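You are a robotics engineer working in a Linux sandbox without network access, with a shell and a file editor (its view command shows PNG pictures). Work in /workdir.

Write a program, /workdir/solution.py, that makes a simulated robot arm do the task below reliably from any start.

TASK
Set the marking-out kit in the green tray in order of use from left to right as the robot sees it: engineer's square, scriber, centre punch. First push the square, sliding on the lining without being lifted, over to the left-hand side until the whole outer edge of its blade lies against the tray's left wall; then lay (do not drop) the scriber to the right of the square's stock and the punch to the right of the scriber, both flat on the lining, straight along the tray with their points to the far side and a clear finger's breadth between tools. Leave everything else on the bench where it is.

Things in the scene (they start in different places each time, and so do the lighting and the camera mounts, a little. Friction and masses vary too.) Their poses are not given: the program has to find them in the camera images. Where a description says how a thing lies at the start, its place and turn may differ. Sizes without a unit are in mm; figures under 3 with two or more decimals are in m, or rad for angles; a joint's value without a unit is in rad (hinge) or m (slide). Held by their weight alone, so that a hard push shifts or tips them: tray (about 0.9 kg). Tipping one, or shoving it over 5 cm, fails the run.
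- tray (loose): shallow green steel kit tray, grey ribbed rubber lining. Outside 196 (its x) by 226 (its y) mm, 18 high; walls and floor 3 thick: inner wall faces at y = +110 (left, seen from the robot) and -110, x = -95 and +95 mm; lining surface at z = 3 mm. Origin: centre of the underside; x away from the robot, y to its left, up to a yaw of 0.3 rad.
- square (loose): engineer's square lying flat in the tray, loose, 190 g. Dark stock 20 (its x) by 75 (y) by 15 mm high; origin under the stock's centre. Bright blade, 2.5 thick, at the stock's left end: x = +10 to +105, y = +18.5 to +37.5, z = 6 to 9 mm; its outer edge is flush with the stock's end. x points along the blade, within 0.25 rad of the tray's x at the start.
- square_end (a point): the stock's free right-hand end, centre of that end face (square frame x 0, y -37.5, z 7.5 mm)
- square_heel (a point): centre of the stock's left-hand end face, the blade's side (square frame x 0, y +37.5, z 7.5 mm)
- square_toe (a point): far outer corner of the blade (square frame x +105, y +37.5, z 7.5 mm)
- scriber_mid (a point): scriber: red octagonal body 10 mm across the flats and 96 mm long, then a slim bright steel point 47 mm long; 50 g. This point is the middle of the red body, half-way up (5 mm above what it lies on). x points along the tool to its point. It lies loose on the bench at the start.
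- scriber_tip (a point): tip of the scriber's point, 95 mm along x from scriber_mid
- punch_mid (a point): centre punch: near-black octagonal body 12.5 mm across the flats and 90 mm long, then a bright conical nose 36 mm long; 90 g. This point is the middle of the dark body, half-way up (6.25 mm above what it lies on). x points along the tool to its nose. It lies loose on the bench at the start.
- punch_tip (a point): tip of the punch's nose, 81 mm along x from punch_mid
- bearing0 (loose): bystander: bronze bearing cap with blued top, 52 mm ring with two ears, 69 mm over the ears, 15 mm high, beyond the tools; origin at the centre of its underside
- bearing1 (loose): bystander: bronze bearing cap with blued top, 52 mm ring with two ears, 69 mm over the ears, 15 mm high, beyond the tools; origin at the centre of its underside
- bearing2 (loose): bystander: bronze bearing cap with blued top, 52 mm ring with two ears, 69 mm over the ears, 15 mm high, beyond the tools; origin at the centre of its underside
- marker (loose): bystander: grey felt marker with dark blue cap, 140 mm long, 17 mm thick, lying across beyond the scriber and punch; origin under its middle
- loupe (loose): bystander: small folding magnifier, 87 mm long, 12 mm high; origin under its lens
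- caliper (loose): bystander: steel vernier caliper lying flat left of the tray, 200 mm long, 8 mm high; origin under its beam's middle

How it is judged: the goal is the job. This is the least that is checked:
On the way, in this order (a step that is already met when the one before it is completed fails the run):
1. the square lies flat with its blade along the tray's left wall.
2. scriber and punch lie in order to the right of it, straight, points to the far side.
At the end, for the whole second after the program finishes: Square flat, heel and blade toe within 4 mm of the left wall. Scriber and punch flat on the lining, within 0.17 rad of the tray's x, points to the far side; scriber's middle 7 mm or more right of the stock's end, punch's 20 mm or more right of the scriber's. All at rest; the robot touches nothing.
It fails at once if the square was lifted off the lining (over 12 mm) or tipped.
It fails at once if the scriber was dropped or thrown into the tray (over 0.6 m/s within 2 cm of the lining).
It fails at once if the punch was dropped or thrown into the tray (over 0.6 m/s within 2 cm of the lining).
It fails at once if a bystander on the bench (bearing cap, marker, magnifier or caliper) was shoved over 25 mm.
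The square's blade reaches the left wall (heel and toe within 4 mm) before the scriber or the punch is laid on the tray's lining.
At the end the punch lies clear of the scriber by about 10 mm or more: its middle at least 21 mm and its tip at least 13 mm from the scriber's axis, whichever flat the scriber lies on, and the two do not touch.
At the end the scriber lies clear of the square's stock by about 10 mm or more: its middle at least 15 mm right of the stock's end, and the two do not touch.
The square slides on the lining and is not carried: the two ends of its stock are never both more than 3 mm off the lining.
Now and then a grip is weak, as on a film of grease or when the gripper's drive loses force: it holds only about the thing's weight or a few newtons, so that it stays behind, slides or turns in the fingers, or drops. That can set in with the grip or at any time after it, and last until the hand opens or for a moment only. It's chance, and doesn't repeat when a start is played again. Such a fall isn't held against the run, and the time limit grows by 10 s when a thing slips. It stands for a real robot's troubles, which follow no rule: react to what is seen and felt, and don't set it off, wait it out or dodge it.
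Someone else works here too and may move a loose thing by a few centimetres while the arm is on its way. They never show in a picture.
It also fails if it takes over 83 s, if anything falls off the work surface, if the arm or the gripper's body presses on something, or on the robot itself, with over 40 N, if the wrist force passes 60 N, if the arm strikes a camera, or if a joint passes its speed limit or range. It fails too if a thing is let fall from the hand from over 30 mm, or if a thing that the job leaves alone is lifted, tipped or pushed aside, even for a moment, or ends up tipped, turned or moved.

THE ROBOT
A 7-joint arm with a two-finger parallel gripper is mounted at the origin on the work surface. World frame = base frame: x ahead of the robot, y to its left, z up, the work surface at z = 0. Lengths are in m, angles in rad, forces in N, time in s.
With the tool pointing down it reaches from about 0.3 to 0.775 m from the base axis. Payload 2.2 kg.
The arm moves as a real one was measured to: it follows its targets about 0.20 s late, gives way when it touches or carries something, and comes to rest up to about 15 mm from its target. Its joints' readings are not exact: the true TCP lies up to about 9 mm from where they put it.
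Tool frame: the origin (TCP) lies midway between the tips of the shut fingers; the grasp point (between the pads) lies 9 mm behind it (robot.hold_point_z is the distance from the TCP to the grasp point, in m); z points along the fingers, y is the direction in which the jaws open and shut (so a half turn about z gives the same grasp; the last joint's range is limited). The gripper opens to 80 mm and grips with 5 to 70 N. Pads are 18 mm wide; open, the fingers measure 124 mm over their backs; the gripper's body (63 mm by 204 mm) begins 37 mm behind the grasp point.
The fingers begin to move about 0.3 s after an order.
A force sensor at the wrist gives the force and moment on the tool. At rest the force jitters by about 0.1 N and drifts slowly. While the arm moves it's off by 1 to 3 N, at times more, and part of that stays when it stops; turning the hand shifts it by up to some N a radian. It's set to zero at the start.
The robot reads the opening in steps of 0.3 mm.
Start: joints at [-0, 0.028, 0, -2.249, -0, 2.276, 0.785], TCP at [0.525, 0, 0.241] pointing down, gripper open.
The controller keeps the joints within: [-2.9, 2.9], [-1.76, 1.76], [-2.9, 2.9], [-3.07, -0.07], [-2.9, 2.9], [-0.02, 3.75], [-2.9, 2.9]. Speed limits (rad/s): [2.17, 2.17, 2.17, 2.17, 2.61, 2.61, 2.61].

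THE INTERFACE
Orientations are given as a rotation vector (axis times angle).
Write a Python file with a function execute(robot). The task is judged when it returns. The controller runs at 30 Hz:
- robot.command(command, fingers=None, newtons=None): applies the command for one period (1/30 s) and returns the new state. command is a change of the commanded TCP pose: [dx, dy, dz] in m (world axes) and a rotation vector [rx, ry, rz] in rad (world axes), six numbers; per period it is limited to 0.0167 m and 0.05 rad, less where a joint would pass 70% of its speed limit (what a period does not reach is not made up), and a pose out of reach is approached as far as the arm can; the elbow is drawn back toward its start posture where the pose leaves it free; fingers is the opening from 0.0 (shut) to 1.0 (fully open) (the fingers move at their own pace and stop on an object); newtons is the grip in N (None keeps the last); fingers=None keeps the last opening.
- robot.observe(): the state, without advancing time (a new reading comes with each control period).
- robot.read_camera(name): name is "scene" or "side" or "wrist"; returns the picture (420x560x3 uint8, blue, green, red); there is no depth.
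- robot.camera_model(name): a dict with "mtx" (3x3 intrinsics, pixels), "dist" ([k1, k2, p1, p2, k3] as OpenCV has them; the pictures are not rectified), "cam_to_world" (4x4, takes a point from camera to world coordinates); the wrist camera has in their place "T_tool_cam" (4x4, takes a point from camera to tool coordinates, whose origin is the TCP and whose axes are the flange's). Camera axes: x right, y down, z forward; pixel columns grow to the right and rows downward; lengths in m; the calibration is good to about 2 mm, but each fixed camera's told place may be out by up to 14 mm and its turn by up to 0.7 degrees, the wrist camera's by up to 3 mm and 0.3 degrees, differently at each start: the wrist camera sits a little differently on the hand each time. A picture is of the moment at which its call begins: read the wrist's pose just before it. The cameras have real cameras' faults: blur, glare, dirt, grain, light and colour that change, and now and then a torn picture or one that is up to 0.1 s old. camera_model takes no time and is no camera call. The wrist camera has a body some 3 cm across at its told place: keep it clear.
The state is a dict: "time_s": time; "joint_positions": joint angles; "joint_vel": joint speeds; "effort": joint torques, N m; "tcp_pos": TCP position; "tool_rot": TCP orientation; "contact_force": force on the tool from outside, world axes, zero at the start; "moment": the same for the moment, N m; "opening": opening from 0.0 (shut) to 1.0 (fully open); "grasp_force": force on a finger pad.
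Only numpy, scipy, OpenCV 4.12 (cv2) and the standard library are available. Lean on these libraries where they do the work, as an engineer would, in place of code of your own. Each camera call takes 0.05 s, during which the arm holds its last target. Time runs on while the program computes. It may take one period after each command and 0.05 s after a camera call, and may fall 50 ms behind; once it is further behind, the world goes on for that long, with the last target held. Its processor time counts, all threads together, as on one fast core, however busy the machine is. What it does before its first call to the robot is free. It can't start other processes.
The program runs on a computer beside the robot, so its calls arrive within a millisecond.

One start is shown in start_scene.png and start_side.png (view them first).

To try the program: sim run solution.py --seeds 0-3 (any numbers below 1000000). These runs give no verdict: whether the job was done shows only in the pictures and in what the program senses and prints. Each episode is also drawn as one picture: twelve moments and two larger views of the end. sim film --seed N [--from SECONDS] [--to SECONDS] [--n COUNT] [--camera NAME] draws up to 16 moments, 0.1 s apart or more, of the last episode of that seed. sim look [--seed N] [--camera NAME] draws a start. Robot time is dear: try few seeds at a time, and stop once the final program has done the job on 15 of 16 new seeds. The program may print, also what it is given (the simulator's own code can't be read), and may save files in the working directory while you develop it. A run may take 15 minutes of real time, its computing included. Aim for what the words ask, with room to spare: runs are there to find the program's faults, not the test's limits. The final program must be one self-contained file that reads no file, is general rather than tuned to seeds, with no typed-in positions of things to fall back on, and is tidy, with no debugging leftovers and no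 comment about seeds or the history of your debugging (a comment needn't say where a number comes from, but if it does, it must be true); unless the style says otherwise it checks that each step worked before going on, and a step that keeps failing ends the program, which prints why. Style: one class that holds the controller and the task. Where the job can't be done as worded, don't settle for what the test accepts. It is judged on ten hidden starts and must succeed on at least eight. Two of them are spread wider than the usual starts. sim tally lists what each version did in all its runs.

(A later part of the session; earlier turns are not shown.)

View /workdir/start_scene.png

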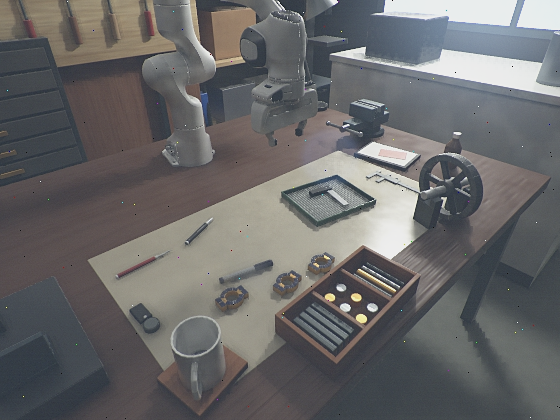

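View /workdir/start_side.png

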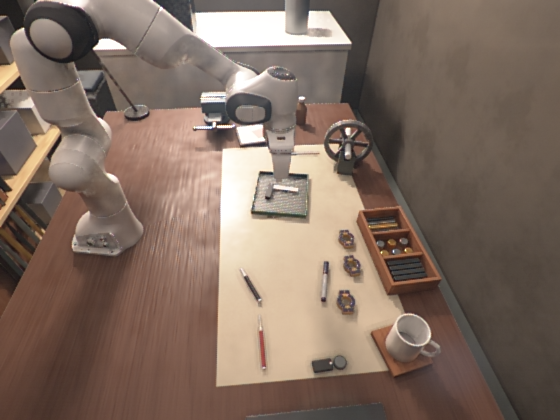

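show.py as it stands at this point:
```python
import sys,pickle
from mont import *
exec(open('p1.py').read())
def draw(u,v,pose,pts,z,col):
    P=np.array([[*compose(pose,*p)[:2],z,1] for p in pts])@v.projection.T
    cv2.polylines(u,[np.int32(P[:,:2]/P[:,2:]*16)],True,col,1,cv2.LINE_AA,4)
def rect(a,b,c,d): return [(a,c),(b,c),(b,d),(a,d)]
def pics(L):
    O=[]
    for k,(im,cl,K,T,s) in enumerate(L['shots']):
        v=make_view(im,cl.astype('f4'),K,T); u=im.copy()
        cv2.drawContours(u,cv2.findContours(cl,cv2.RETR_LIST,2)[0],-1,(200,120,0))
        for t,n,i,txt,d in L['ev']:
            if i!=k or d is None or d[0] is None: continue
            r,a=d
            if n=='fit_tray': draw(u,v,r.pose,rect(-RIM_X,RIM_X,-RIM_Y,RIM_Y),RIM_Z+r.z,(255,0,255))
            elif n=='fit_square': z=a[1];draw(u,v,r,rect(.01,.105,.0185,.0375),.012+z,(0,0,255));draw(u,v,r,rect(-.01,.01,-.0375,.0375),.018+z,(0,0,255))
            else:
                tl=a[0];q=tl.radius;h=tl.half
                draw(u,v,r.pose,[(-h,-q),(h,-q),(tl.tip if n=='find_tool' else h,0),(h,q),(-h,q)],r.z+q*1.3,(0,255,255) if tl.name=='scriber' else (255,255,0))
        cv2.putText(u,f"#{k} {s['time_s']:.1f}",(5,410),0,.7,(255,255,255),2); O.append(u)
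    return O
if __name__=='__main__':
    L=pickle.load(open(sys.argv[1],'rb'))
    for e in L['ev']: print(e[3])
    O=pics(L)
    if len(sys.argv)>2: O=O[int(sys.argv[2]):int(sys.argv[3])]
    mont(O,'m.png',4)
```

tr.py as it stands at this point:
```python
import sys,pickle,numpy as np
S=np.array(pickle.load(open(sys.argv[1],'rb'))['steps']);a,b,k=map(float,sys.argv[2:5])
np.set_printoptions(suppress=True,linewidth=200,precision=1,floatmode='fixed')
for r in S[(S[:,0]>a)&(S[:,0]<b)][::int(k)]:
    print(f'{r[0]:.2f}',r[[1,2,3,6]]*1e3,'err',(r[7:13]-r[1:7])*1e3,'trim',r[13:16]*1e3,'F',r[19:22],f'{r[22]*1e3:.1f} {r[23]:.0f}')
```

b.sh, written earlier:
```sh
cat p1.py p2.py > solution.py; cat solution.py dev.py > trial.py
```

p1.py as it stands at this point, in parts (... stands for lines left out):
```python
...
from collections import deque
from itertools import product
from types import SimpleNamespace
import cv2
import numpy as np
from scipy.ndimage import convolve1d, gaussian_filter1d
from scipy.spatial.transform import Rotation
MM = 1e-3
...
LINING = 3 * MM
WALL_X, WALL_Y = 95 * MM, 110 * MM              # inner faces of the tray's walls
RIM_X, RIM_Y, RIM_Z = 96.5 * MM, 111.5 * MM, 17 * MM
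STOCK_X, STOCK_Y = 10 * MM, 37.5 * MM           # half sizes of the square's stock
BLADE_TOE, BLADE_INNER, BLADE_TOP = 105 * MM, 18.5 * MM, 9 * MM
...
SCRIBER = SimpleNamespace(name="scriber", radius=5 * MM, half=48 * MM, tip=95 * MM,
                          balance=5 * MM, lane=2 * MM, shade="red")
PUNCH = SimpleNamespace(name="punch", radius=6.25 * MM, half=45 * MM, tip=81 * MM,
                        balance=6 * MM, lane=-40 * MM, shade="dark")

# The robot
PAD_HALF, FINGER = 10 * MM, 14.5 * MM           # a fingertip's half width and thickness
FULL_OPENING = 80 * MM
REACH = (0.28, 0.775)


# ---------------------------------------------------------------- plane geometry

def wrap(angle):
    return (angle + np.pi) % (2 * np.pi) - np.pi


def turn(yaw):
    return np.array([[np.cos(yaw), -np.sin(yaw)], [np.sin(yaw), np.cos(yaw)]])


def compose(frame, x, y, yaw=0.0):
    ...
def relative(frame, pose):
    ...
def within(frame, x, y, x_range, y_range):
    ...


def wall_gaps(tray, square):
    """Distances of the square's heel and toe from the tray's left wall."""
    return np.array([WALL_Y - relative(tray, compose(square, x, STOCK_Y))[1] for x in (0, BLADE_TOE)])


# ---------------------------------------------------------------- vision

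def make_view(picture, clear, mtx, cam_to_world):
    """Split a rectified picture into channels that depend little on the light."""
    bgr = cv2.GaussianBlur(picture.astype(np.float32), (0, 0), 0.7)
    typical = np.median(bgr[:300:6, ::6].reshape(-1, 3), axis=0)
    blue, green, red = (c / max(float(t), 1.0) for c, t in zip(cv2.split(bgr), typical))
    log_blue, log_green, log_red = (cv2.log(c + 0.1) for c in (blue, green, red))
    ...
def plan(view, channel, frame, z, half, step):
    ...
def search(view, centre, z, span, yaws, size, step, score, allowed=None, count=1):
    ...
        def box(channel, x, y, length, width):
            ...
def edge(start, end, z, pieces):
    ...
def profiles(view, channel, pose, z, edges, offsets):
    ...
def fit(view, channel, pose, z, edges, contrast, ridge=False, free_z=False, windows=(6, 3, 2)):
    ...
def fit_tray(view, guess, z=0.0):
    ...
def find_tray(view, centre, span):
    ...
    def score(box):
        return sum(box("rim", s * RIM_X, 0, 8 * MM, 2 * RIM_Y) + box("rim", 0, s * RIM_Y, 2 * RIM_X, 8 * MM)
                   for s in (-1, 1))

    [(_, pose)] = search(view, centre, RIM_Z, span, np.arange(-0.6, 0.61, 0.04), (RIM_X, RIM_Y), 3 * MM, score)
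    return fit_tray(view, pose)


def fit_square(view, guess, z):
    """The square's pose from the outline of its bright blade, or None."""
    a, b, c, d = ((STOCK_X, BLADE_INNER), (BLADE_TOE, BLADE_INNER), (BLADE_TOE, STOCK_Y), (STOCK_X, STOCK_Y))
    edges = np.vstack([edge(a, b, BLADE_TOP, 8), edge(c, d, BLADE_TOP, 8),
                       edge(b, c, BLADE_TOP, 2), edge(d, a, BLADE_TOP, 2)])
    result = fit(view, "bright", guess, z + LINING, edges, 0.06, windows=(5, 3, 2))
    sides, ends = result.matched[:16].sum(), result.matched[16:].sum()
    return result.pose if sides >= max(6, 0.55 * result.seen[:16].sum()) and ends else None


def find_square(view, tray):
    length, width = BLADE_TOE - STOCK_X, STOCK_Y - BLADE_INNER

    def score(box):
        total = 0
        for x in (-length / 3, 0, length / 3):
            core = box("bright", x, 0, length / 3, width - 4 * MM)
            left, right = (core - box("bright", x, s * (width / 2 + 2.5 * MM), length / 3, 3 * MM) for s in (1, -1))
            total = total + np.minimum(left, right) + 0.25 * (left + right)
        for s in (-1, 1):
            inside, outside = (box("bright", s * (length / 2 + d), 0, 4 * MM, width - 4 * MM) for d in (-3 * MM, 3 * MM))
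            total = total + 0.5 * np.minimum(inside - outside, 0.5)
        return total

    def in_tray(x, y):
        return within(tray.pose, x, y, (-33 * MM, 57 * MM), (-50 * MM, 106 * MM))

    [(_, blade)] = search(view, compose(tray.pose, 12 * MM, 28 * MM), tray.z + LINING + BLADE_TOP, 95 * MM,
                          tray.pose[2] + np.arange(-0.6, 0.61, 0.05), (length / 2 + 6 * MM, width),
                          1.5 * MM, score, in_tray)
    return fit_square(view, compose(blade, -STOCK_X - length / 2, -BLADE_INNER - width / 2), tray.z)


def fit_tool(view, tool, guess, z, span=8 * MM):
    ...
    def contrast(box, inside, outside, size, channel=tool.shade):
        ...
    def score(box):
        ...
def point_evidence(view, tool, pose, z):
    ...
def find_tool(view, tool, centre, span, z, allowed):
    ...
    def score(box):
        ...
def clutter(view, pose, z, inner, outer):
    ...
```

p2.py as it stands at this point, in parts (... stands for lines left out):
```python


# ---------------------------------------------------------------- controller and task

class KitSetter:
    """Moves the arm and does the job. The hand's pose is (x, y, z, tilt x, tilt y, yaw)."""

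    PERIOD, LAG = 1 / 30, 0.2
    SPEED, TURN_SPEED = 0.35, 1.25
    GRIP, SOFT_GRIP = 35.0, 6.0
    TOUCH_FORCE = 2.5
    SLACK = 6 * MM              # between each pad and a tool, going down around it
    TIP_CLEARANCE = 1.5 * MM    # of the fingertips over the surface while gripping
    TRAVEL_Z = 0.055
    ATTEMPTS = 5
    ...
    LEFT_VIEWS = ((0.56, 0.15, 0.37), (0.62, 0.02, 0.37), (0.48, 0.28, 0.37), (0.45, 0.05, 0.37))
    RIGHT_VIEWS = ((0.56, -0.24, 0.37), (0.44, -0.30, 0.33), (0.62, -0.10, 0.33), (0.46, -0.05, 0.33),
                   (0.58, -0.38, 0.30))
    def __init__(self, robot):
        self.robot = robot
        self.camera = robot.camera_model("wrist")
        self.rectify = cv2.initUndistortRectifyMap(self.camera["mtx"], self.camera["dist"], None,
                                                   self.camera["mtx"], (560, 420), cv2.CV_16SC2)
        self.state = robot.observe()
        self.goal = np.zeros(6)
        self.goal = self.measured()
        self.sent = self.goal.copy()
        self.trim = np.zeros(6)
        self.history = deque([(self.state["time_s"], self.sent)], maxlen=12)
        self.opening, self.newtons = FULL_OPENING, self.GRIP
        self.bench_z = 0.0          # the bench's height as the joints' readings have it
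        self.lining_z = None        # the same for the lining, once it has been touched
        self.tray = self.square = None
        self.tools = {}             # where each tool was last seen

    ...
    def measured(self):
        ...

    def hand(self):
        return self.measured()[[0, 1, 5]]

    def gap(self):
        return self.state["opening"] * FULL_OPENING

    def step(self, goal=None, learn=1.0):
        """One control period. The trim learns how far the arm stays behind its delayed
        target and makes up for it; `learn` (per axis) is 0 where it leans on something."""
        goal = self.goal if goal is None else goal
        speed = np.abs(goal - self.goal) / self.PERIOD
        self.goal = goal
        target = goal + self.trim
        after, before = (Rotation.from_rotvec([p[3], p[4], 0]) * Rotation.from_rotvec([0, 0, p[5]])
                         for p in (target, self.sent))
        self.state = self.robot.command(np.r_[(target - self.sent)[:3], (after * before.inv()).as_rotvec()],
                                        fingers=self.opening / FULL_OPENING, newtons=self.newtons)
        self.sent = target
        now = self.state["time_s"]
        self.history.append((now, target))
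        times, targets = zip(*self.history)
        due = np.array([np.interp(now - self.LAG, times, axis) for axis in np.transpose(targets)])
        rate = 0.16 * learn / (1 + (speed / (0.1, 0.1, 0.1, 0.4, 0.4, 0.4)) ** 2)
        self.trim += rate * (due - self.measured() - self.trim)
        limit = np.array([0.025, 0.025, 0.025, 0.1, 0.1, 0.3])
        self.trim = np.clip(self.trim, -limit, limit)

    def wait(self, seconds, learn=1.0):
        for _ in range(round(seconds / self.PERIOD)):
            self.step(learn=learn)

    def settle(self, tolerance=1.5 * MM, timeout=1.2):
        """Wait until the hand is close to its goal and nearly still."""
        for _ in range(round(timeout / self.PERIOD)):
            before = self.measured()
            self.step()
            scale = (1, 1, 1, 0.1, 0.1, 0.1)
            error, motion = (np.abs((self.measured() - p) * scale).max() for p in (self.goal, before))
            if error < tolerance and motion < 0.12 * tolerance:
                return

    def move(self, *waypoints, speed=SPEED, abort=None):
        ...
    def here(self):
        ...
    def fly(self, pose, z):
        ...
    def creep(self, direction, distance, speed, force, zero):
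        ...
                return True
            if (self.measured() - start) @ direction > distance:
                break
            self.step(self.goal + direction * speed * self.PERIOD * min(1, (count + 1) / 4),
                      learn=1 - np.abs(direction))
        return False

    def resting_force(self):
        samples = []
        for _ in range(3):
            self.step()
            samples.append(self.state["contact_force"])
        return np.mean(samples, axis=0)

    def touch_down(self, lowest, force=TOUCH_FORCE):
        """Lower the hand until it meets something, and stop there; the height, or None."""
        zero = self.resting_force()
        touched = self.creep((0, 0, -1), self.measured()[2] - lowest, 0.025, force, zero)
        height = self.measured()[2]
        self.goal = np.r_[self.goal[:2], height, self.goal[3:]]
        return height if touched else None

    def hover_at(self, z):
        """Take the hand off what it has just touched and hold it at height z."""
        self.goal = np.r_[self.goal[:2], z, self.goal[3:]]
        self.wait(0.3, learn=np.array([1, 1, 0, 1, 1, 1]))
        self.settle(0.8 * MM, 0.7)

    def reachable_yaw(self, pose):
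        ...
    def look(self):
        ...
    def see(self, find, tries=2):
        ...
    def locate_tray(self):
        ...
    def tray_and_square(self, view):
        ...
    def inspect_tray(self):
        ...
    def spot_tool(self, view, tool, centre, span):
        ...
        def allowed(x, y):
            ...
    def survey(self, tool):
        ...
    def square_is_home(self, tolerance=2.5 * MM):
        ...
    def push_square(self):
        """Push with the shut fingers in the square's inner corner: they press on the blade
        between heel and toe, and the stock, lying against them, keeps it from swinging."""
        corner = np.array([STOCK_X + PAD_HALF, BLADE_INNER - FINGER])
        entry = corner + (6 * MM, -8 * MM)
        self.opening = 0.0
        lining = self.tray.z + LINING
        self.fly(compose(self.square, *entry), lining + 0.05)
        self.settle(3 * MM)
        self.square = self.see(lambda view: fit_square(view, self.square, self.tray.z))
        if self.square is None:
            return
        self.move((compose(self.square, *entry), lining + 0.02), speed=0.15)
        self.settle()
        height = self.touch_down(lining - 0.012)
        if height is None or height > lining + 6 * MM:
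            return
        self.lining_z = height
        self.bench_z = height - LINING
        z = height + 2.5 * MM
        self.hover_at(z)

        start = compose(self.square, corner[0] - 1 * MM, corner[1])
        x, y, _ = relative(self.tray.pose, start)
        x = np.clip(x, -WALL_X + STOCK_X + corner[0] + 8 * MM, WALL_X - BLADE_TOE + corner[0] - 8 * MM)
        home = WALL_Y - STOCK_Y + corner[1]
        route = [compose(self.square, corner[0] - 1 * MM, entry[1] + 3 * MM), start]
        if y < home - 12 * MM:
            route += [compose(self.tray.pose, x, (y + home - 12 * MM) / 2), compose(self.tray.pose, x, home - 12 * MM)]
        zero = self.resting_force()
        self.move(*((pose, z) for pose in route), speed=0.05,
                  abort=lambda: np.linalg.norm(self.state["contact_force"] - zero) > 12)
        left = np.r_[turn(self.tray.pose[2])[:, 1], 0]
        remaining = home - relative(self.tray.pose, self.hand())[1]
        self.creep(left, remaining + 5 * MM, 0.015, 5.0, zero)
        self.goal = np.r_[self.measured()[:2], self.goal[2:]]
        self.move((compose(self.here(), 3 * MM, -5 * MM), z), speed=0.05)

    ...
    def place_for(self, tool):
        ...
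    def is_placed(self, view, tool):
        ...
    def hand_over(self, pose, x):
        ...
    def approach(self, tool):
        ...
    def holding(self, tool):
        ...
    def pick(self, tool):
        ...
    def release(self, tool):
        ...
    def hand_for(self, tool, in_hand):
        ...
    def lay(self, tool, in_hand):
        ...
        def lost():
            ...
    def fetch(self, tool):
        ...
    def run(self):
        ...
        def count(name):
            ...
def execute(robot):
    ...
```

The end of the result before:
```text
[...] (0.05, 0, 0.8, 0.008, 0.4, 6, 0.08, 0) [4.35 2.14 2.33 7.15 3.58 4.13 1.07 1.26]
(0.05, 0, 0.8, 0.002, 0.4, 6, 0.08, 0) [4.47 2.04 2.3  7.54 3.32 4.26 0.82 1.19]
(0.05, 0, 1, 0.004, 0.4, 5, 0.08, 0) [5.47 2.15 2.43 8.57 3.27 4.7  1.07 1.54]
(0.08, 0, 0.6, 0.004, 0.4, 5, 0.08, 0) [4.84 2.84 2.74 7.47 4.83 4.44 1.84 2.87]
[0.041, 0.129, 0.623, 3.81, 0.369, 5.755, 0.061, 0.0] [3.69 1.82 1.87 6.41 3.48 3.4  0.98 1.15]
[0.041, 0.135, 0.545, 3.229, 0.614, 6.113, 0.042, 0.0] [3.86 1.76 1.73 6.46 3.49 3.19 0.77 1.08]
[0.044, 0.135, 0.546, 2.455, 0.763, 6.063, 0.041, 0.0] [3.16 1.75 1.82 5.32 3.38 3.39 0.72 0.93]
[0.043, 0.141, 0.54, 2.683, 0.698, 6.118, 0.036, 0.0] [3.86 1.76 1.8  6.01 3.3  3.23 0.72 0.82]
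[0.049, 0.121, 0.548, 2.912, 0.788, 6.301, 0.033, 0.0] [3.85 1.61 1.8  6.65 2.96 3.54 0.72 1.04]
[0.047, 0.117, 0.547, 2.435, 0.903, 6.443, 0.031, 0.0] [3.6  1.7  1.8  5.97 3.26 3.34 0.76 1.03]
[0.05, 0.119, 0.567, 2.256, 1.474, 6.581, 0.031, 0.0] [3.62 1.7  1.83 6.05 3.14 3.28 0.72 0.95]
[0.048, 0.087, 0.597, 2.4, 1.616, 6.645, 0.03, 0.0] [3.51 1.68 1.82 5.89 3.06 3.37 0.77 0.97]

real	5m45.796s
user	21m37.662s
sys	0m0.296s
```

```bash
cd /workdir; python3 - <<'E'
s=open('p1.py').read()
s=s.replace('''REACH = (0.28, 0.775)
''','''REACH = (0.28, 0.775)
# Per joint: modified Denavit-Hartenberg a, d and twist (in quarter turns)
LINKS = ((0, 0.333, 0), (0, 0, -1), (0, 0.316, 1), (0.0825, 0, 1), (-0.0825, 0.384, -1), (0, 0, 1), (0.088, 0, 1))
# A rough model of the servo: dry friction and stiffness of the joints, stiffness at the hand
JOINT_FRICTION = np.array([0.9, 1.2, 0.55, 1.05, 1.15, 0.65, 0.39])
JOINT_STIFFNESS = np.array([40.0, 30, 50, 25, 35, 25, 10])
HAND_STIFFNESS = np.array([400.0, 400, 400, 15, 15, 15])
''')
s=s.replace("# ---------------------------------------------------------------- plane geometry","# ---------------------------------------------------------------- geometry")
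s=s.replace('''# ---------------------------------------------------------------- vision
''','''def arm_jacobian(joints, tcp):
    frame, frames = np.eye(4), []
    for (a, d, twist), angle in zip(LINKS, joints):
        ct, st, c, s = 1 - abs(twist), twist, np.cos(angle), np.sin(angle)
        frame = frame @ [[c, -s, 0, a], [s * ct, c * ct, -st, -d * st], [s * st, c * st, ct, d * ct], [0, 0, 0, 1]]
        frames.append(frame[:3])
    axes, origins = np.array(frames)[:, :, 2], np.array(frames)[:, :, 3]
    return np.c_[np.cross(axes, tcp - origins), axes].T


# ---------------------------------------------------------------- vision
''')
i=s.index('def fit_square');j=s.index('def find_square')
s=s[:i]+'''def fit_square(view, guess, z):
    """The square's pose from its bright blade, or None. The blade's outer edge is left
    out, as the wall's shadow may lie on it."""
    y = (BLADE_INNER + STOCK_Y) / 2 + 3 * MM
    a, b, c, d = (STOCK_X, BLADE_INNER), (BLADE_TOE, BLADE_INNER), (BLADE_TOE, y), (STOCK_X, y)
    edges = np.vstack([edge(a, b, BLADE_TOP, 10), edge(b, c, BLADE_TOP, 2), edge(d, a, BLADE_TOP, 2)])
    result = fit(view, "bright", guess, z + LINING, edges, 0.08, windows=(7, 3, 2))
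    side, ends = result.matched[:10].sum(), result.matched[10:].sum()
    return result.pose if side >= max(4, 0.65 * result.seen[:10].sum()) and ends else None


'''+s[j:]
open('p1.py','w').write(s)
s=open('p2.py').read()
i=s.index('    def step(');j=s.index('    def wait(')
s=s[:i]+'''    def step(self, goal=None, learn=1.0):
        """One control period. To the goal are added the offset that overcomes the joints'
        friction and a trim that takes out what error is left when the hand is slow.
        `learn` (per axis) is 0 where the hand leans on something."""
        goal = self.goal if goal is None else goal
        velocity = (goal - self.goal) / self.PERIOD
        self.goal = goal
        now = self.state["time_s"]
        self.history.append((now, goal))
        times, goals = zip(*self.history)
        due = np.array([np.interp(now - self.LAG, times, axis) for axis in np.transpose(goals)])
        pace = np.linalg.norm((goal - goals[0]) * (1, 1, 1, 0.2, 0.2, 0.2)) / (8 * self.PERIOD)
        error = (due - self.measured()) * learn / (1 + (pace / 0.055) ** 4)
        limit = np.array([0.012, 0.012, 0.012, 0.05, 0.05, 0.3])
        self.trim = np.clip(self.trim + 0.045 * error, -limit, limit)

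        jacobian = arm_jacobian(self.state["joint_positions"], self.state["tcp_pos"])
        stiffness = np.diag(JOINT_STIFFNESS) + jacobian.T * HAND_STIFFNESS @ jacobian
        sense = np.clip(np.linalg.pinv(jacobian) @ (0.7 * velocity + error) / 0.003, -1, 1)
        target = goal + self.trim + 0.15 * error + jacobian @ np.linalg.solve(stiffness, 0.6 * JOINT_FRICTION * sense)

        after, before = (Rotation.from_rotvec([p[3], p[4], 0]) * Rotation.from_rotvec([0, 0, p[5]])
                         for p in (target, self.sent))
        shift, twist = (target - self.sent)[:3], (after * before.inv()).as_rotvec()
        share = 1 / max(1, np.linalg.norm(shift) / 0.016, np.linalg.norm(twist) / 0.048)
        self.state = self.robot.command(share * np.r_[shift, twist],
                                        fingers=self.opening / FULL_OPENING, newtons=self.newtons)
        self.sent = self.sent + share * (target - self.sent)

'''+s[j:]
s=s.replace("self.sent)], maxlen=12)","self.goal)], maxlen=9)").replace("1 / 30, 0.2","1 / 30, 0.21")
s=s.replace("def settle(self, tolerance=1.5 * MM, timeout=1.2)","def settle(self, tolerance=2 * MM, timeout=0.9)")
s=s.replace("self.settle(0.8 * MM, 0.7)","self.settle(1.2 * MM, 0.5)")
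s=s.replace('''        self.square = self.see(lambda view: fit_square(view, self.square, self.tray.z))
        if self.square is None:
            return
''','''        square = self.see(lambda view: fit_square(view, self.square, self.tray.z))
        if square is None:
            return
        self.tray.pose, self.square = compose(square, *relative(self.square, self.tray.pose)), square
''')
s=s.replace('''        self.creep(left, remaining + 5 * MM, 0.015, 5.0, zero)
''','''        self.creep(left, remaining + 5 * MM, 0.015, 4.0, zero)
''').replace("z = height + 2.5 * MM","z = height + 2.2 * MM")
s=s.replace('''        self.goal = np.r_[self.measured()[:2], self.goal[2:]]
''','''        self.rebase(np.r_[self.measured()[:2], self.goal[2:]])
''').replace("        self.goal = np.r_[self.goal[:2], height, self.goal[3:]]\n","        self.rebase(np.r_[self.goal[:2], height, self.goal[3:]])\n")
s=s.replace('''    def resting_force(''','''    def rebase(self, goal):
        """Drop the part of a move that something was in the way of."""
        self.goal = goal
        self.history.clear()

    def resting_force(''')
s=s.replace('''        self.goal = np.r_[self.goal[:2], z, self.goal[3:]]
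        self.wait(0.3,''','''        self.step(np.r_[self.goal[:2], z, self.goal[3:]], learn=0)
        self.wait(0.2,''')
open('p2.py','w').write(s)
E
sh b.sh; sim run trial.py --seeds 13 | tee out.txt; f=$(grep -o 'data/r.*pkl' out.txt); python3 show.py $f;  python3 tr.py $f 3 14 4
```

View /workdir/m.png

```text
seed 13: ran (43.41 s, 0.33 s of it while the program computed)
  peaks (forces smoothed over 0.04 s; joint_speed as a share of its limit): {'wrist_N': 8.72, 'joint_speed': 0.37}; upsets: ['scriber was moved 32 mm at 3.7 s']
  printed:
    The kit is set out.
    data/r2176692.pkl
seed 13 drawn, picture: /workdir/pics/film_3_13.png
1 run
  1.37 #0 fit_tray  -> {pose=[0.545, 0.0734, -0.1495] z=0.0055 seen=40 matched=40}
  2.82 #1 fit_tray  -> {pose=[0.5404, 0.0799, -0.1347] z=0.0078 seen=33 matched=31}
  2.82 #1 fit_square  -> [0.5109, 0.0201, -0.3915]
  4.20 #2 fit_square  -> [0.5073, 0.0231, -0.3744]
  6.55 #2 creep  -> True
  6.55 #2 touch_down  -> 0.0073
 12.02 #2 creep  -> False
 12.48 #2 push_square  -> None
 13.92 #3 fit_tray  -> {pose=[0.5425, 0.0803, -0.1438] z=0.0088 seen=29 matched=29}
 13.92 #3 fit_square  -> [0.5228, 0.1548, -0.1273]
 13.92 #3 wall_gaps  -> [0.0016, -0.0002]
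 13.92 #3 find_tool scriber -> None
 13.92 #3 is_placed scriber -> False
 15.87 #4 fit_tool scriber -> {pose=[0.4741, -0.3019, 2.7889] z=0.0043 contrast=0.6769}
 15.87 #4 fit_tool scriber -> None
 15.87 #4 find_tool scriber -> {pose=[0.4741, -0.3019, -0.3527] z=0.0043 contrast=0.6769 sure=3.1080}
 15.87 #4 fit_tool punch -> {pose=[0.4741, -0.4357, 0.1863] z=0.0043 contrast=1.0936}
 15.87 #4 fit_tool punch -> {pose=[0.6352, -0.3956, 1.8453] z=0.0043 contrast=0.3397}
 15.87 #4 fit_tool punch -> None
 15.87 #4 find_tool punch -> {pose=[0.4741, -0.4357, 0.1863] z=0.0043 contrast=1.0936 sure=3.2213}
 15.87 #4 survey scriber -> None
 17.73 #5 fit_tool scriber -> {pose=[0.4731, -0.2926, 2.8089] z=0.0043 contrast=0.8326}
 17.73 #5 fit_tool scriber -> None
 17.73 #5 find_tool scriber -> {pose=[0.4731, -0.2926, -0.3327] z=0.0043 contrast=0.8326 sure=3.6234}
 18.98 #6 fit_tool scriber -> {pose=[0.4731, -0.2894, -0.3327] z=0.0043 contrast=0.8634}
 21.06 #6 creep  -> True
 21.06 #6 touch_down  -> 0.0048
 21.69 #6 pick scriber -> [-0.005, 0.0, 0.0]
 23.76 #7 fit_tray  -> {pose=[0.5385, 0.0824, -0.1325] z=0.0079 seen=24 matched=22}
 23.76 #7 fit_square  -> [0.5212, 0.1556, -0.1184]
 23.76 #7 fit_tool scriber -> {pose=[0.5501, 0.0743, -0.1323] z=0.1019 contrast=0.9933}
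 26.01 #7 creep  -> True
 26.01 #7 touch_down  -> 0.0103
 26.57 #7 release scriber -> None
 26.57 #7 lay scriber -> True
 28.04 #8 fit_tray  -> {pose=[0.5408, 0.0805, -0.135] z=0.0083 seen=32 matched=29}
 28.04 #8 fit_square  -> [0.5229, 0.1547, -0.1275]
 28.04 #8 wall_gaps  -> [0.0014, 0.0006]
 28.04 #8 fit_tool scriber -> {pose=[0.5234, 0.078, 2.9752] z=0.0113 contrast=0.9250}
 28.04 #8 fit_tool scriber -> None
 28.04 #8 fit_tool scriber -> None
 28.04 #8 find_tool scriber -> {pose=[0.5234, 0.078, -0.1663] z=0.0113 contrast=0.9250 sure=2.7000}
 28.04 #8 is_placed scriber -> True
 28.04 #8 fit_tool punch -> None
 28.04 #8 fit_tool punch -> None
 28.04 #8 find_tool punch -> None
 28.04 #8 is_placed punch -> False
 30.52 #9 fit_tool punch -> {pose=[0.4751, -0.4253, 0.1963] z=0.0043 contrast=1.1032}
 30.52 #9 fit_tool punch -> None
 30.52 #9 fit_tool punch -> None
 30.52 #9 find_tool punch -> {pose=[0.4751, -0.4253, 0.1963] z=0.0043 contrast=1.1032 sure=3.4226}
 32.17 #10 fit_tool punch -> {pose=[0.4731, -0.4231, 0.1963] z=0.0043 contrast=0.9220}
 34.19 #10 creep  -> True
 34.19 #10 touch_down  -> 0.0059
 34.83 #10 pick punch -> [-0.006, 0.0, 0.0]
 37.26 #11 fit_tray  -> None
 37.26 #11 fit_tray  -> None
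 37.26 #11 fit_tool punch -> {pose=[0.5512, 0.0309, -0.1149] z=0.1001 contrast=1.0883}
 39.88 #11 creep  -> True
 39.88 #11 touch_down  -> 0.0085
 40.44 #11 release punch -> None
 40.44 #11 lay punch -> True
 41.94 #12 fit_tray  -> {pose=[0.5406, 0.0804, -0.1348] z=0.0081 seen=32 matched=29}
 41.94 #12 fit_square  -> [0.5229, 0.1546, -0.1271]
 41.94 #12 wall_gaps  -> [0.0014, 0.0006]
 41.94 #12 fit_tool scriber -> {pose=[0.5237, 0.0778, 2.9752] z=0.0111 contrast=0.9222}
 41.94 #12 fit_tool scriber -> None
 41.94 #12 find_tool scriber -> {pose=[0.5237, 0.0778, -0.1663] z=0.0111 contrast=0.9222 sure=2.4729}
 41.94 #12 is_placed scriber -> True
 41.94 #12 fit_tool punch -> {pose=[0.5245, 0.0358, 2.9752] z=0.0111 contrast=0.9400}
 41.94 #12 fit_tool punch -> None
 41.94 #12 fit_tool punch -> None
 41.94 #12 find_tool punch -> {pose=[0.5245, 0.0358, -0.1663] z=0.0111 contrast=0.9400 sure=2.4135}
 41.94 #12 is_placed punch -> True
3.03 [ 543.9   98.1  191.9 -163.7] err [ 2.2  5.3  8.7  1.2  1.9 12.6] trim [-0.2 -0.4  3.5] F [0.1 0.4 0.1] 0.3 0
3.17 [ 541.6   77.8  162.8 -214.2] err [ 3.3 22.5 34.6  0.5  1.3 53.9] trim [-0.2 -0.3  3.5] F [0.1 1.2 1.3] 0.3 0
3.30 [ 538.6   51.9  125.8 -278.6] err [ 4.5 35.1 55.8 -1.3 -4.7 84.4] trim [-0.2 -0.3  3.5] F [-0.2  0.8  1.7] 0.3 0
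3.43 [ 535.7   26.4   89.2 -342.0] err [ 3.9 35.3 60.0 -5.6 -6.2 94.7] trim [-0.2 -0.3  3.5] F [0.0 0.7 0.3] 0.3 0
3.57 [ 533.7    9.5   65.1 -384.0] err [ 1.2 23.5 45.5 -7.5 -3.2 75.7] trim [-0.2 -0.3  3.5] F [ 0.3  0.3 -0.5] 0.3 0
3.70 [ 533.4    6.5   60.8 -391.5] err [-2.8  3.5 16.3 -9.0  2.2 33.4] trim [-0.2 -0.3  3.5] F [-0.9 -0.7 -2.6] 0.3 0
3.83 [ 533.4    6.5   60.8 -391.5] err [ -5.8  -5.9  -1.4 -11.0   8.8  14.9] trim [0.3 0.2 3.3] F [-0.6 -0.3 -1.6] 0.3 0
3.97 [ 533.4    6.5   60.8 -391.5] err [-4.3 -4.7 -3.5 -9.8  7.8  5.5] trim [1.3 1.2 3.8] F [-0.0  0.5 -0.3] 0.3 0
4.10 [ 533.4    6.5   60.8 -391.5] err [ 0.2 -2.3 -0.8 -7.3 -0.6  3.2] trim [1.8 1.9 4.3] F [ 0.5  0.5 -0.0] 0.3 0
4.28 [ 533.4    6.5   60.8 -391.4] err [ 1.8 -0.9  0.5 -5.8 -4.0  4.2] trim [1.6 2.2 4.3] F [0.2 0.6 0.1] 0.3 0
4.42 [ 533.0    6.9   57.0 -389.3] err [ 2.2 -0.9  4.2 -5.3 -4.0  2.2] trim [1.3 2.3 4.2] F [0.3 0.3 0.2] 0.3 0
4.55 [ 531.5    8.4   43.9 -381.8] err [ 3.2 -1.8 16.8 -4.5 -2.9 -4.7] trim [1.0 2.4 4.2] F [0.3 0.3 0.6] 0.3 0
4.68 [ 530.2    9.6   32.8 -375.5] err [ 3.5 -1.7 22.6 -3.3 -1.4 -9.2] trim [1.0 2.4 4.1] F [0.3 0.6 0.7] 0.3 0
4.82 [ 530.0    9.8   30.8 -374.4] err [ 1.6 -0.1 13.0 -2.9  0.3 -7.1] trim [0.9 2.4 3.6] F [0.2 0.4 0.2] 0.3 0
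4.95 [ 530.0    9.8   30.8 -374.4] err [-0.5  0.9  3.1 -2.7  2.7 -5.2] trim [0.8 2.3 2.5] F [ 0.2  0.5 -0.5] 0.3 0
5.08 [ 530.0    9.8   30.8 -374.4] err [-1.5  0.8 -1.1 -1.8  3.8 -5.8] trim [1.0 2.1 2.3] F [ 0.3  0.5 -0.2] 0.3 0
5.22 [ 530.0    9.8   30.8 -374.4] err [-1.4  0.4 -1.2 -1.7  3.3 -6.7] trim [1.3 2.0 2.5] F [0.3 0.4 0.3] 0.3 0
5.35 [ 530.0    9.8   28.7 -374.4] err [-1.1  0.4  1.0 -1.6  2.7 -6.7] trim [1.5 1.9 2.5] F [0.3 0.5 0.2] 0.3 0
5.48 [ 530.0    9.8   25.4 -374.4] err [-0.8  0.7  4.4 -0.5  1.5 -6.9] trim [1.7 1.8 2.5] F [0.2 0.8 0.2] 0.3 0
5.62 [ 530.0    9.8   22.0 -374.4] err [-0.7  0.5  6.8  0.1  0.3 -7.5] trim [1.8 1.7 2.5] F [0.2 0.6 0.5] 0.3 0
5.75 [ 530.0    9.8   18.7 -374.4] err [-1.2  0.5  7.4 -0.1  0.1 -7.2] trim [2.0 1.6 2.5] F [ 0.5  0.4 -0.0] 0.3 0
5.88 [ 530.0    9.8   15.4 -374.4] err [-1.6  0.5  7.2 -0.3  0.4 -6.4] trim [2.2 1.6 2.5] F [0.3 0.8 0.4] 0.3 0
6.02 [ 530.0    9.8   12.0 -374.4] err [-1.6  0.6  7.0 -0.2  0.5 -5.6] trim [2.5 1.5 2.5] F [0.2 0.8 0.2] 0.3 0
6.15 [ 530.0    9.8    8.7 -374.4] err [-1.3  0.6  7.0  0.2  0.4 -5.0] trim [2.8 1.4 2.5] F [0.5 0.8 0.2] 0.3 0
6.28 [ 530.0    9.8    5.4 -374.4] err [-1.0  0.3  7.1  0.1  0.3 -4.3] trim [3.0 1.3 2.5] F [0.5 0.8 0.3] 0.3 0
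6.42 [ 530.0    9.8    2.0 -374.4] err [-0.7  0.2  7.1  0.1  0.2 -3.8] trim [3.1 1.2 2.5] F [0.4 0.6 0.5] 0.3 0
6.55 [ 530.0    9.8   -1.3 -374.4] err [-0.4  0.3  8.6  0.3 -0.4 -3.7] trim [3.2 1.2 2.5] F [-2.6  0.6  6.9] 0.3 4
6.68 [ 530.0    9.8    9.5 -374.4] err [-0.3  0.3 -2.0  0.4 -0.7 -3.7] trim [3.3 1.1 2.5] F [0.4 0.3 0.4] 0.3 0
6.82 [ 530.0    9.8    9.5 -374.4] err [ 0.9  0.3 -1.4  0.5 -2.8 -2.8] trim [3.2 1.1 2.6] F [ 0.4  0.4 -0.0] 0.3 0
6.95 [ 530.0    9.8    9.5 -374.4] err [ 1.2  0.3 -1.1  0.5 -3.5 -2.7] trim [3.1 1.0 2.8] F [ 0.2  0.7 -0.1] 0.3 0
7.08 [ 530.0    9.8    9.5 -374.4] err [ 1.6  0.3 -0.5  0.5 -4.7 -2.7] trim [2.8 1.0 3.0] F [ 0.4  0.5 -0.1] 0.3 0
7.22 [ 530.0    9.8    9.5 -374.4] err [ 1.8  0.4 -0.2  0.5 -5.4 -2.7] trim [2.5 0.9 3.0] F [0.3 0.5 0.0] 0.3 0
7.35 [ 530.0    9.8    9.5 -374.4] err [ 1.8  0.4 -0.1  0.5 -5.5 -2.7] trim [2.2 0.8 3.1] F [0.4 0.5 0.0] 0.3 0
7.48 [ 529.8   10.0    9.5 -374.4] err [ 2.1  0.1 -0.1  0.5 -5.5 -2.7] trim [1.8 0.8 3.1] F [0.5 0.5 0.0] 0.3 0
7.62 [ 527.8   12.2    9.5 -374.4] err [ 4.1 -2.0 -0.1  0.6 -5.5 -2.7] trim [1.5 0.7 3.1] F [0.5 0.3 0.1] 0.3 0
7.75 [ 525.9   17.0    9.5 -373.1] err [ 5.3 -6.2 -0.4  0.8 -4.4 -3.0] trim [1.2 0.7 3.1] F [0.7 0.2 0.4] 0.3 0
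7.88 [ 526.7   23.1    9.5 -359.9] err [  3.1  -9.0  -1.0   1.2  -2.1 -10.2] trim [0.7 0.8 3.2] F [ 0.1  0.5 -0.3] 0.3 0
8.02 [ 527.6   29.7    9.5 -334.9] err [  2.0  -8.8  -1.0   3.9  -1.9 -23.8] trim [0.3 0.9 3.3] F [ 0.4  0.2 -0.2] 0.3 0
8.15 [ 528.4   36.2    9.5 -308.5] err [  0.9  -8.2  -1.0   5.2  -1.7 -33.1] trim [0.1 0.9 3.4] F [0.4 0.3 0.2] 0.3 0
8.28 [ 529.1   42.8    9.5 -282.2] err [ -0.3  -8.3  -1.0   4.8  -1.7 -38.7] trim [0.0 0.9 3.5] F [ 0.1  0.4 -0.3] 0.3 0
8.42 [ 529.9   49.3    9.5 -255.9] err [ -1.2  -8.5  -0.8   4.5  -1.8 -40.4] trim [0.0 0.8 3.5] F [ 0.4  0.3 -0.3] 0.3 0
8.55 [ 530.7   55.9    9.5 -229.5] err [ -1.8  -8.5  -0.3   4.3  -1.7 -40.6] trim [0.0 0.8 3.6] F [ 0.3  0.5 -0.7] 0.3 0
8.68 [ 531.5   62.4    9.5 -203.2] err [ -2.0  -8.6   0.4   4.1  -1.7 -40.4] trim [0.1 0.8 3.6] F [ 0.5  0.1 -0.2] 0.3 0
8.82 [ 532.2   69.0    9.5 -176.9] err [ -2.1  -8.6   1.2   3.8  -1.7 -40.1] trim [0.2 0.8 3.5] F [-0.2 -0.2 -0.4] 0.3 0
8.95 [ 533.0   75.5    9.5 -150.5] err [ -2.3  -8.7   2.1   3.5  -1.9 -39.8] trim [0.2 0.8 3.4] F [-0.4 -0.1 -0.5] 0.3 0
9.08 [ 533.8   82.1    9.5 -127.2] err [ -2.4  -8.8   2.5   3.3  -1.9 -36.5] trim [0.3 0.8 3.3] F [-0.1 -0.0 -0.0] 0.3 0
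9.22 [ 534.6   88.7    9.5 -118.0] err [ -2.5  -8.9   2.5   3.1  -1.8 -23.2] trim [0.5 0.8 3.1] F [0.2 0.0 0.1] 0.3 0
9.35 [ 535.3   95.2    9.5 -117.6] err [ -2.4  -8.6   2.5   3.0  -1.7 -11.2] trim [0.6 0.8 2.8] F [-0.1 -0.2  0.0] 0.3 0
9.48 [ 536.1  101.8    9.5 -117.6] err [-2.3 -8.2  2.5  3.0 -1.6  1.2] trim [0.7 0.8 2.5] F [-0.0 -0.2  0.3] 0.3 0
9.62 [ 536.9  108.3    9.5 -117.6] err [-2.1 -8.4  2.4  3.0 -1.6 11.2] trim [0.9 0.8 2.3] F [ 0.3 -0.1  0.7] 0.3 0
9.75 [ 537.7  114.9    9.5 -117.6] err [-1.9 -8.8  2.4  3.0 -1.5 13.7] trim [1.0 0.7 2.0] F [ 0.1 -0.3  0.7] 0.3 0
9.88 [ 538.4  121.4    9.5 -117.6] err [-1.7 -9.1  2.3  2.9 -1.4 12.9] trim [1.1 0.8 1.7] F [ 0.2 -0.2  0.7] 0.3 0
10.02 [ 539.2  128.0    9.5 -117.6] err [-1.6 -9.1  2.3  2.9 -1.3 12.1] trim [1.1 0.8 1.5] F [ 0.2 -0.2  0.5] 0.3 0
10.15 [ 540.0  134.5    9.5 -117.6] err [-1.7 -8.8  2.1  2.7 -1.1 11.4] trim [1.2 0.9 1.3] F [ 0.5 -0.3  0.5] 0.3 0
10.28 [ 540.8  141.1    9.5 -117.6] err [-1.7 -8.6  1.9  2.1 -1.0 10.8] trim [1.3 0.9 1.0] F [-0.1 -0.3  1.0] 0.3 0
10.42 [ 541.4  146.2    9.5 -117.6] err [-1.5 -7.3  1.7  1.6 -0.8  9.9] trim [1.4 0.8 0.8] F [-0.1 -0.5  0.7] 0.3 0
10.55 [ 541.5  147.6    9.5 -117.6] err [-0.9 -2.9  1.5  1.5 -0.7  8.3] trim [1.5 0.9 0.6] F [-0.1 -0.1  1.0] 0.3 0
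10.68 [ 541.6  148.4    9.5 -117.6] err [-0.4 -0.6  0.9  1.3 -1.1  6.0] trim [1.5 0.9 0.3] F [ 0.2 -0.0  0.6] 0.3 0
10.82 [ 541.9  150.4    9.5 -117.6] err [-0.3 -2.3  0.2  0.2 -0.4  4.7] trim [1.6 0.9 0.2] F [ 0.1 -0.2  0.3] 0.3 0
10.95 [ 542.1  152.4    9.5 -117.6] err [-0.2 -3.5 -0.0 -0.2  0.1  3.8] trim [1.6 0.9 0.2] F [ 0.3 -0.1  0.7] 0.3 0
11.08 [ 542.3  154.3    9.5 -117.6] err [-0.0 -3.8  0.1 -0.2 -0.0  3.3] trim [1.5 0.9 0.2] F [0.1 0.0 0.6] 0.3 0
11.22 [ 542.6  156.3    9.5 -117.6] err [-0.0 -3.6  0.2 -0.3 -0.3  3.3] trim [1.5 0.9 0.2] F [ 0.4 -0.2  0.6] 0.3 0
11.35 [ 542.8  158.3    9.5 -117.6] err [-0.1 -3.4  0.2 -0.6 -0.5  3.2] trim [1.4 0.9 0.1] F [ 0.3 -0.2  0.6] 0.3 0
11.48 [ 543.0  160.3    9.5 -117.6] err [-0.1 -3.4  0.2 -0.7 -0.5  2.9] trim [1.4 0.9 0.1] F [ 0.1 -0.3  0.4] 0.3 0
11.62 [ 543.3  162.3    9.5 -117.6] err [-0.1 -3.5  0.2 -0.8 -0.5  2.6] trim [1.4 0.9 0.0] F [ 0.1 -0.4  0.5] 0.3 0
11.75 [ 543.5  164.3    9.5 -117.6] err [-0.1 -3.7  0.2 -1.0 -0.5  2.4] trim [1.3 0.9 0.0] F [ 0.2 -0.4  0.4] 0.3 0
11.88 [ 543.7  166.3    9.5 -117.6] err [-0.1 -3.7  0.3 -1.2 -0.6  2.3] trim [ 1.3  0.9 -0.0] F [ 0.4 -0.7  0.5] 0.3 0
12.02 [ 544.0  168.2    9.5 -117.6] err [-0.1 -3.7  0.2 -1.2 -0.5  2.1] trim [ 1.3  0.9 -0.1] F [ 0.2 -0.4  0.4] 0.3 0
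12.15 [ 544.1  163.9    9.5 -117.6] err [-0.1  1.3  0.1 -1.9 -0.3  1.5] trim [ 1.3  0.8 -0.1] F [-0.1  0.2 -0.3] 0.3 0
12.28 [ 545.4  161.0    9.5 -117.6] err [-1.2  3.3  0.1 -2.2 -0.3  0.0] trim [ 1.2  0.7 -0.1] F [0.3 0.4 0.3] 0.3 0
12.42 [ 546.2  159.3    9.5 -117.6] err [-1.5  3.1 -0.4 -2.4  0.3 -3.5] trim [ 1.2  0.7 -0.1] F [0.1 0.6 0.2] 0.3 0
12.55 [ 546.2  159.2   10.2 -117.6] err [-0.8  0.7 -1.2 -2.6  0.4 -7.2] trim [ 1.3  0.6 -0.0] F [ 0.2  0.3 -0.1] 0.3 0
12.68 [ 546.2  159.2   25.2 -117.6] err [ -0.5  -0.4 -16.1  -2.9   0.2  -7.3] trim [1.4 0.6 0.0] F [ 0.2  0.1 -0.2] 0.3 0
12.82 [ 546.0  158.3   62.9 -117.6] err [  1.0   0.4 -49.9  -2.8  -1.6  -7.5] trim [1.4 0.6 0.0] F [ 0.1  0.5 -1.6] 0.3 0
12.95 [ 543.8  150.1  105.3 -117.6] err [  6.7   8.9 -71.5  -5.2   0.0  -7.9] trim [1.4 0.6 0.0] F [ 0.0  1.2 -1.4] 0.3 0
13.08 [ 539.7  134.4  147.4 -117.6] err [ 16.3  22.0 -73.5  -6.7  -0.5  -8.1] trim [1.4 0.6 0.1] F [0.5 0.6 0.4] 0.3 0
13.22 [ 535.9  119.8  184.6 -117.6] err [ 22.0  25.1 -62.9  -7.9  -2.1  -8.4] trim [1.4 0.6 0.1] F [0.2 0.8 0.1] 0.3 0
13.35 [ 534.4  114.0  199.3 -117.6] err [ 20.4  12.5 -32.7 -10.6  -3.9 -10.7] trim [1.4 0.6 0.1] F [-0.1  0.1  1.4] 0.3 0
13.48 [ 534.3  113.7  200.0 -117.6] err [ 14.6  -0.4  -3.2 -10.0  -9.2 -12.1] trim [1.0 0.6 0.1] F [ 0.1 -0.9  1.7] 0.3 0
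13.62 [ 534.3  113.7  200.0 -117.6] err [  8.1  -2.6   5.0  -7.7 -13.2 -10.0] trim [-1.1  1.0 -0.3] F [ 0.2 -0.0  0.4] 0.3 0
13.75 [ 534.3  113.7  200.0 -117.6] err [ 1.4 -2.7  0.7 -7.3 -1.0 -6.7] trim [-2.0  1.5 -1.0] F [ 0.5  0.6 -0.2] 0.3 0
13.88 [ 534.3  113.7  200.0 -117.6] err [-1.9 -2.7 -2.4 -7.5  6.5 -4.9] trim [-2.0  2.0 -0.9] F [-0.1  0.3 -0.2] 0.3 0
```

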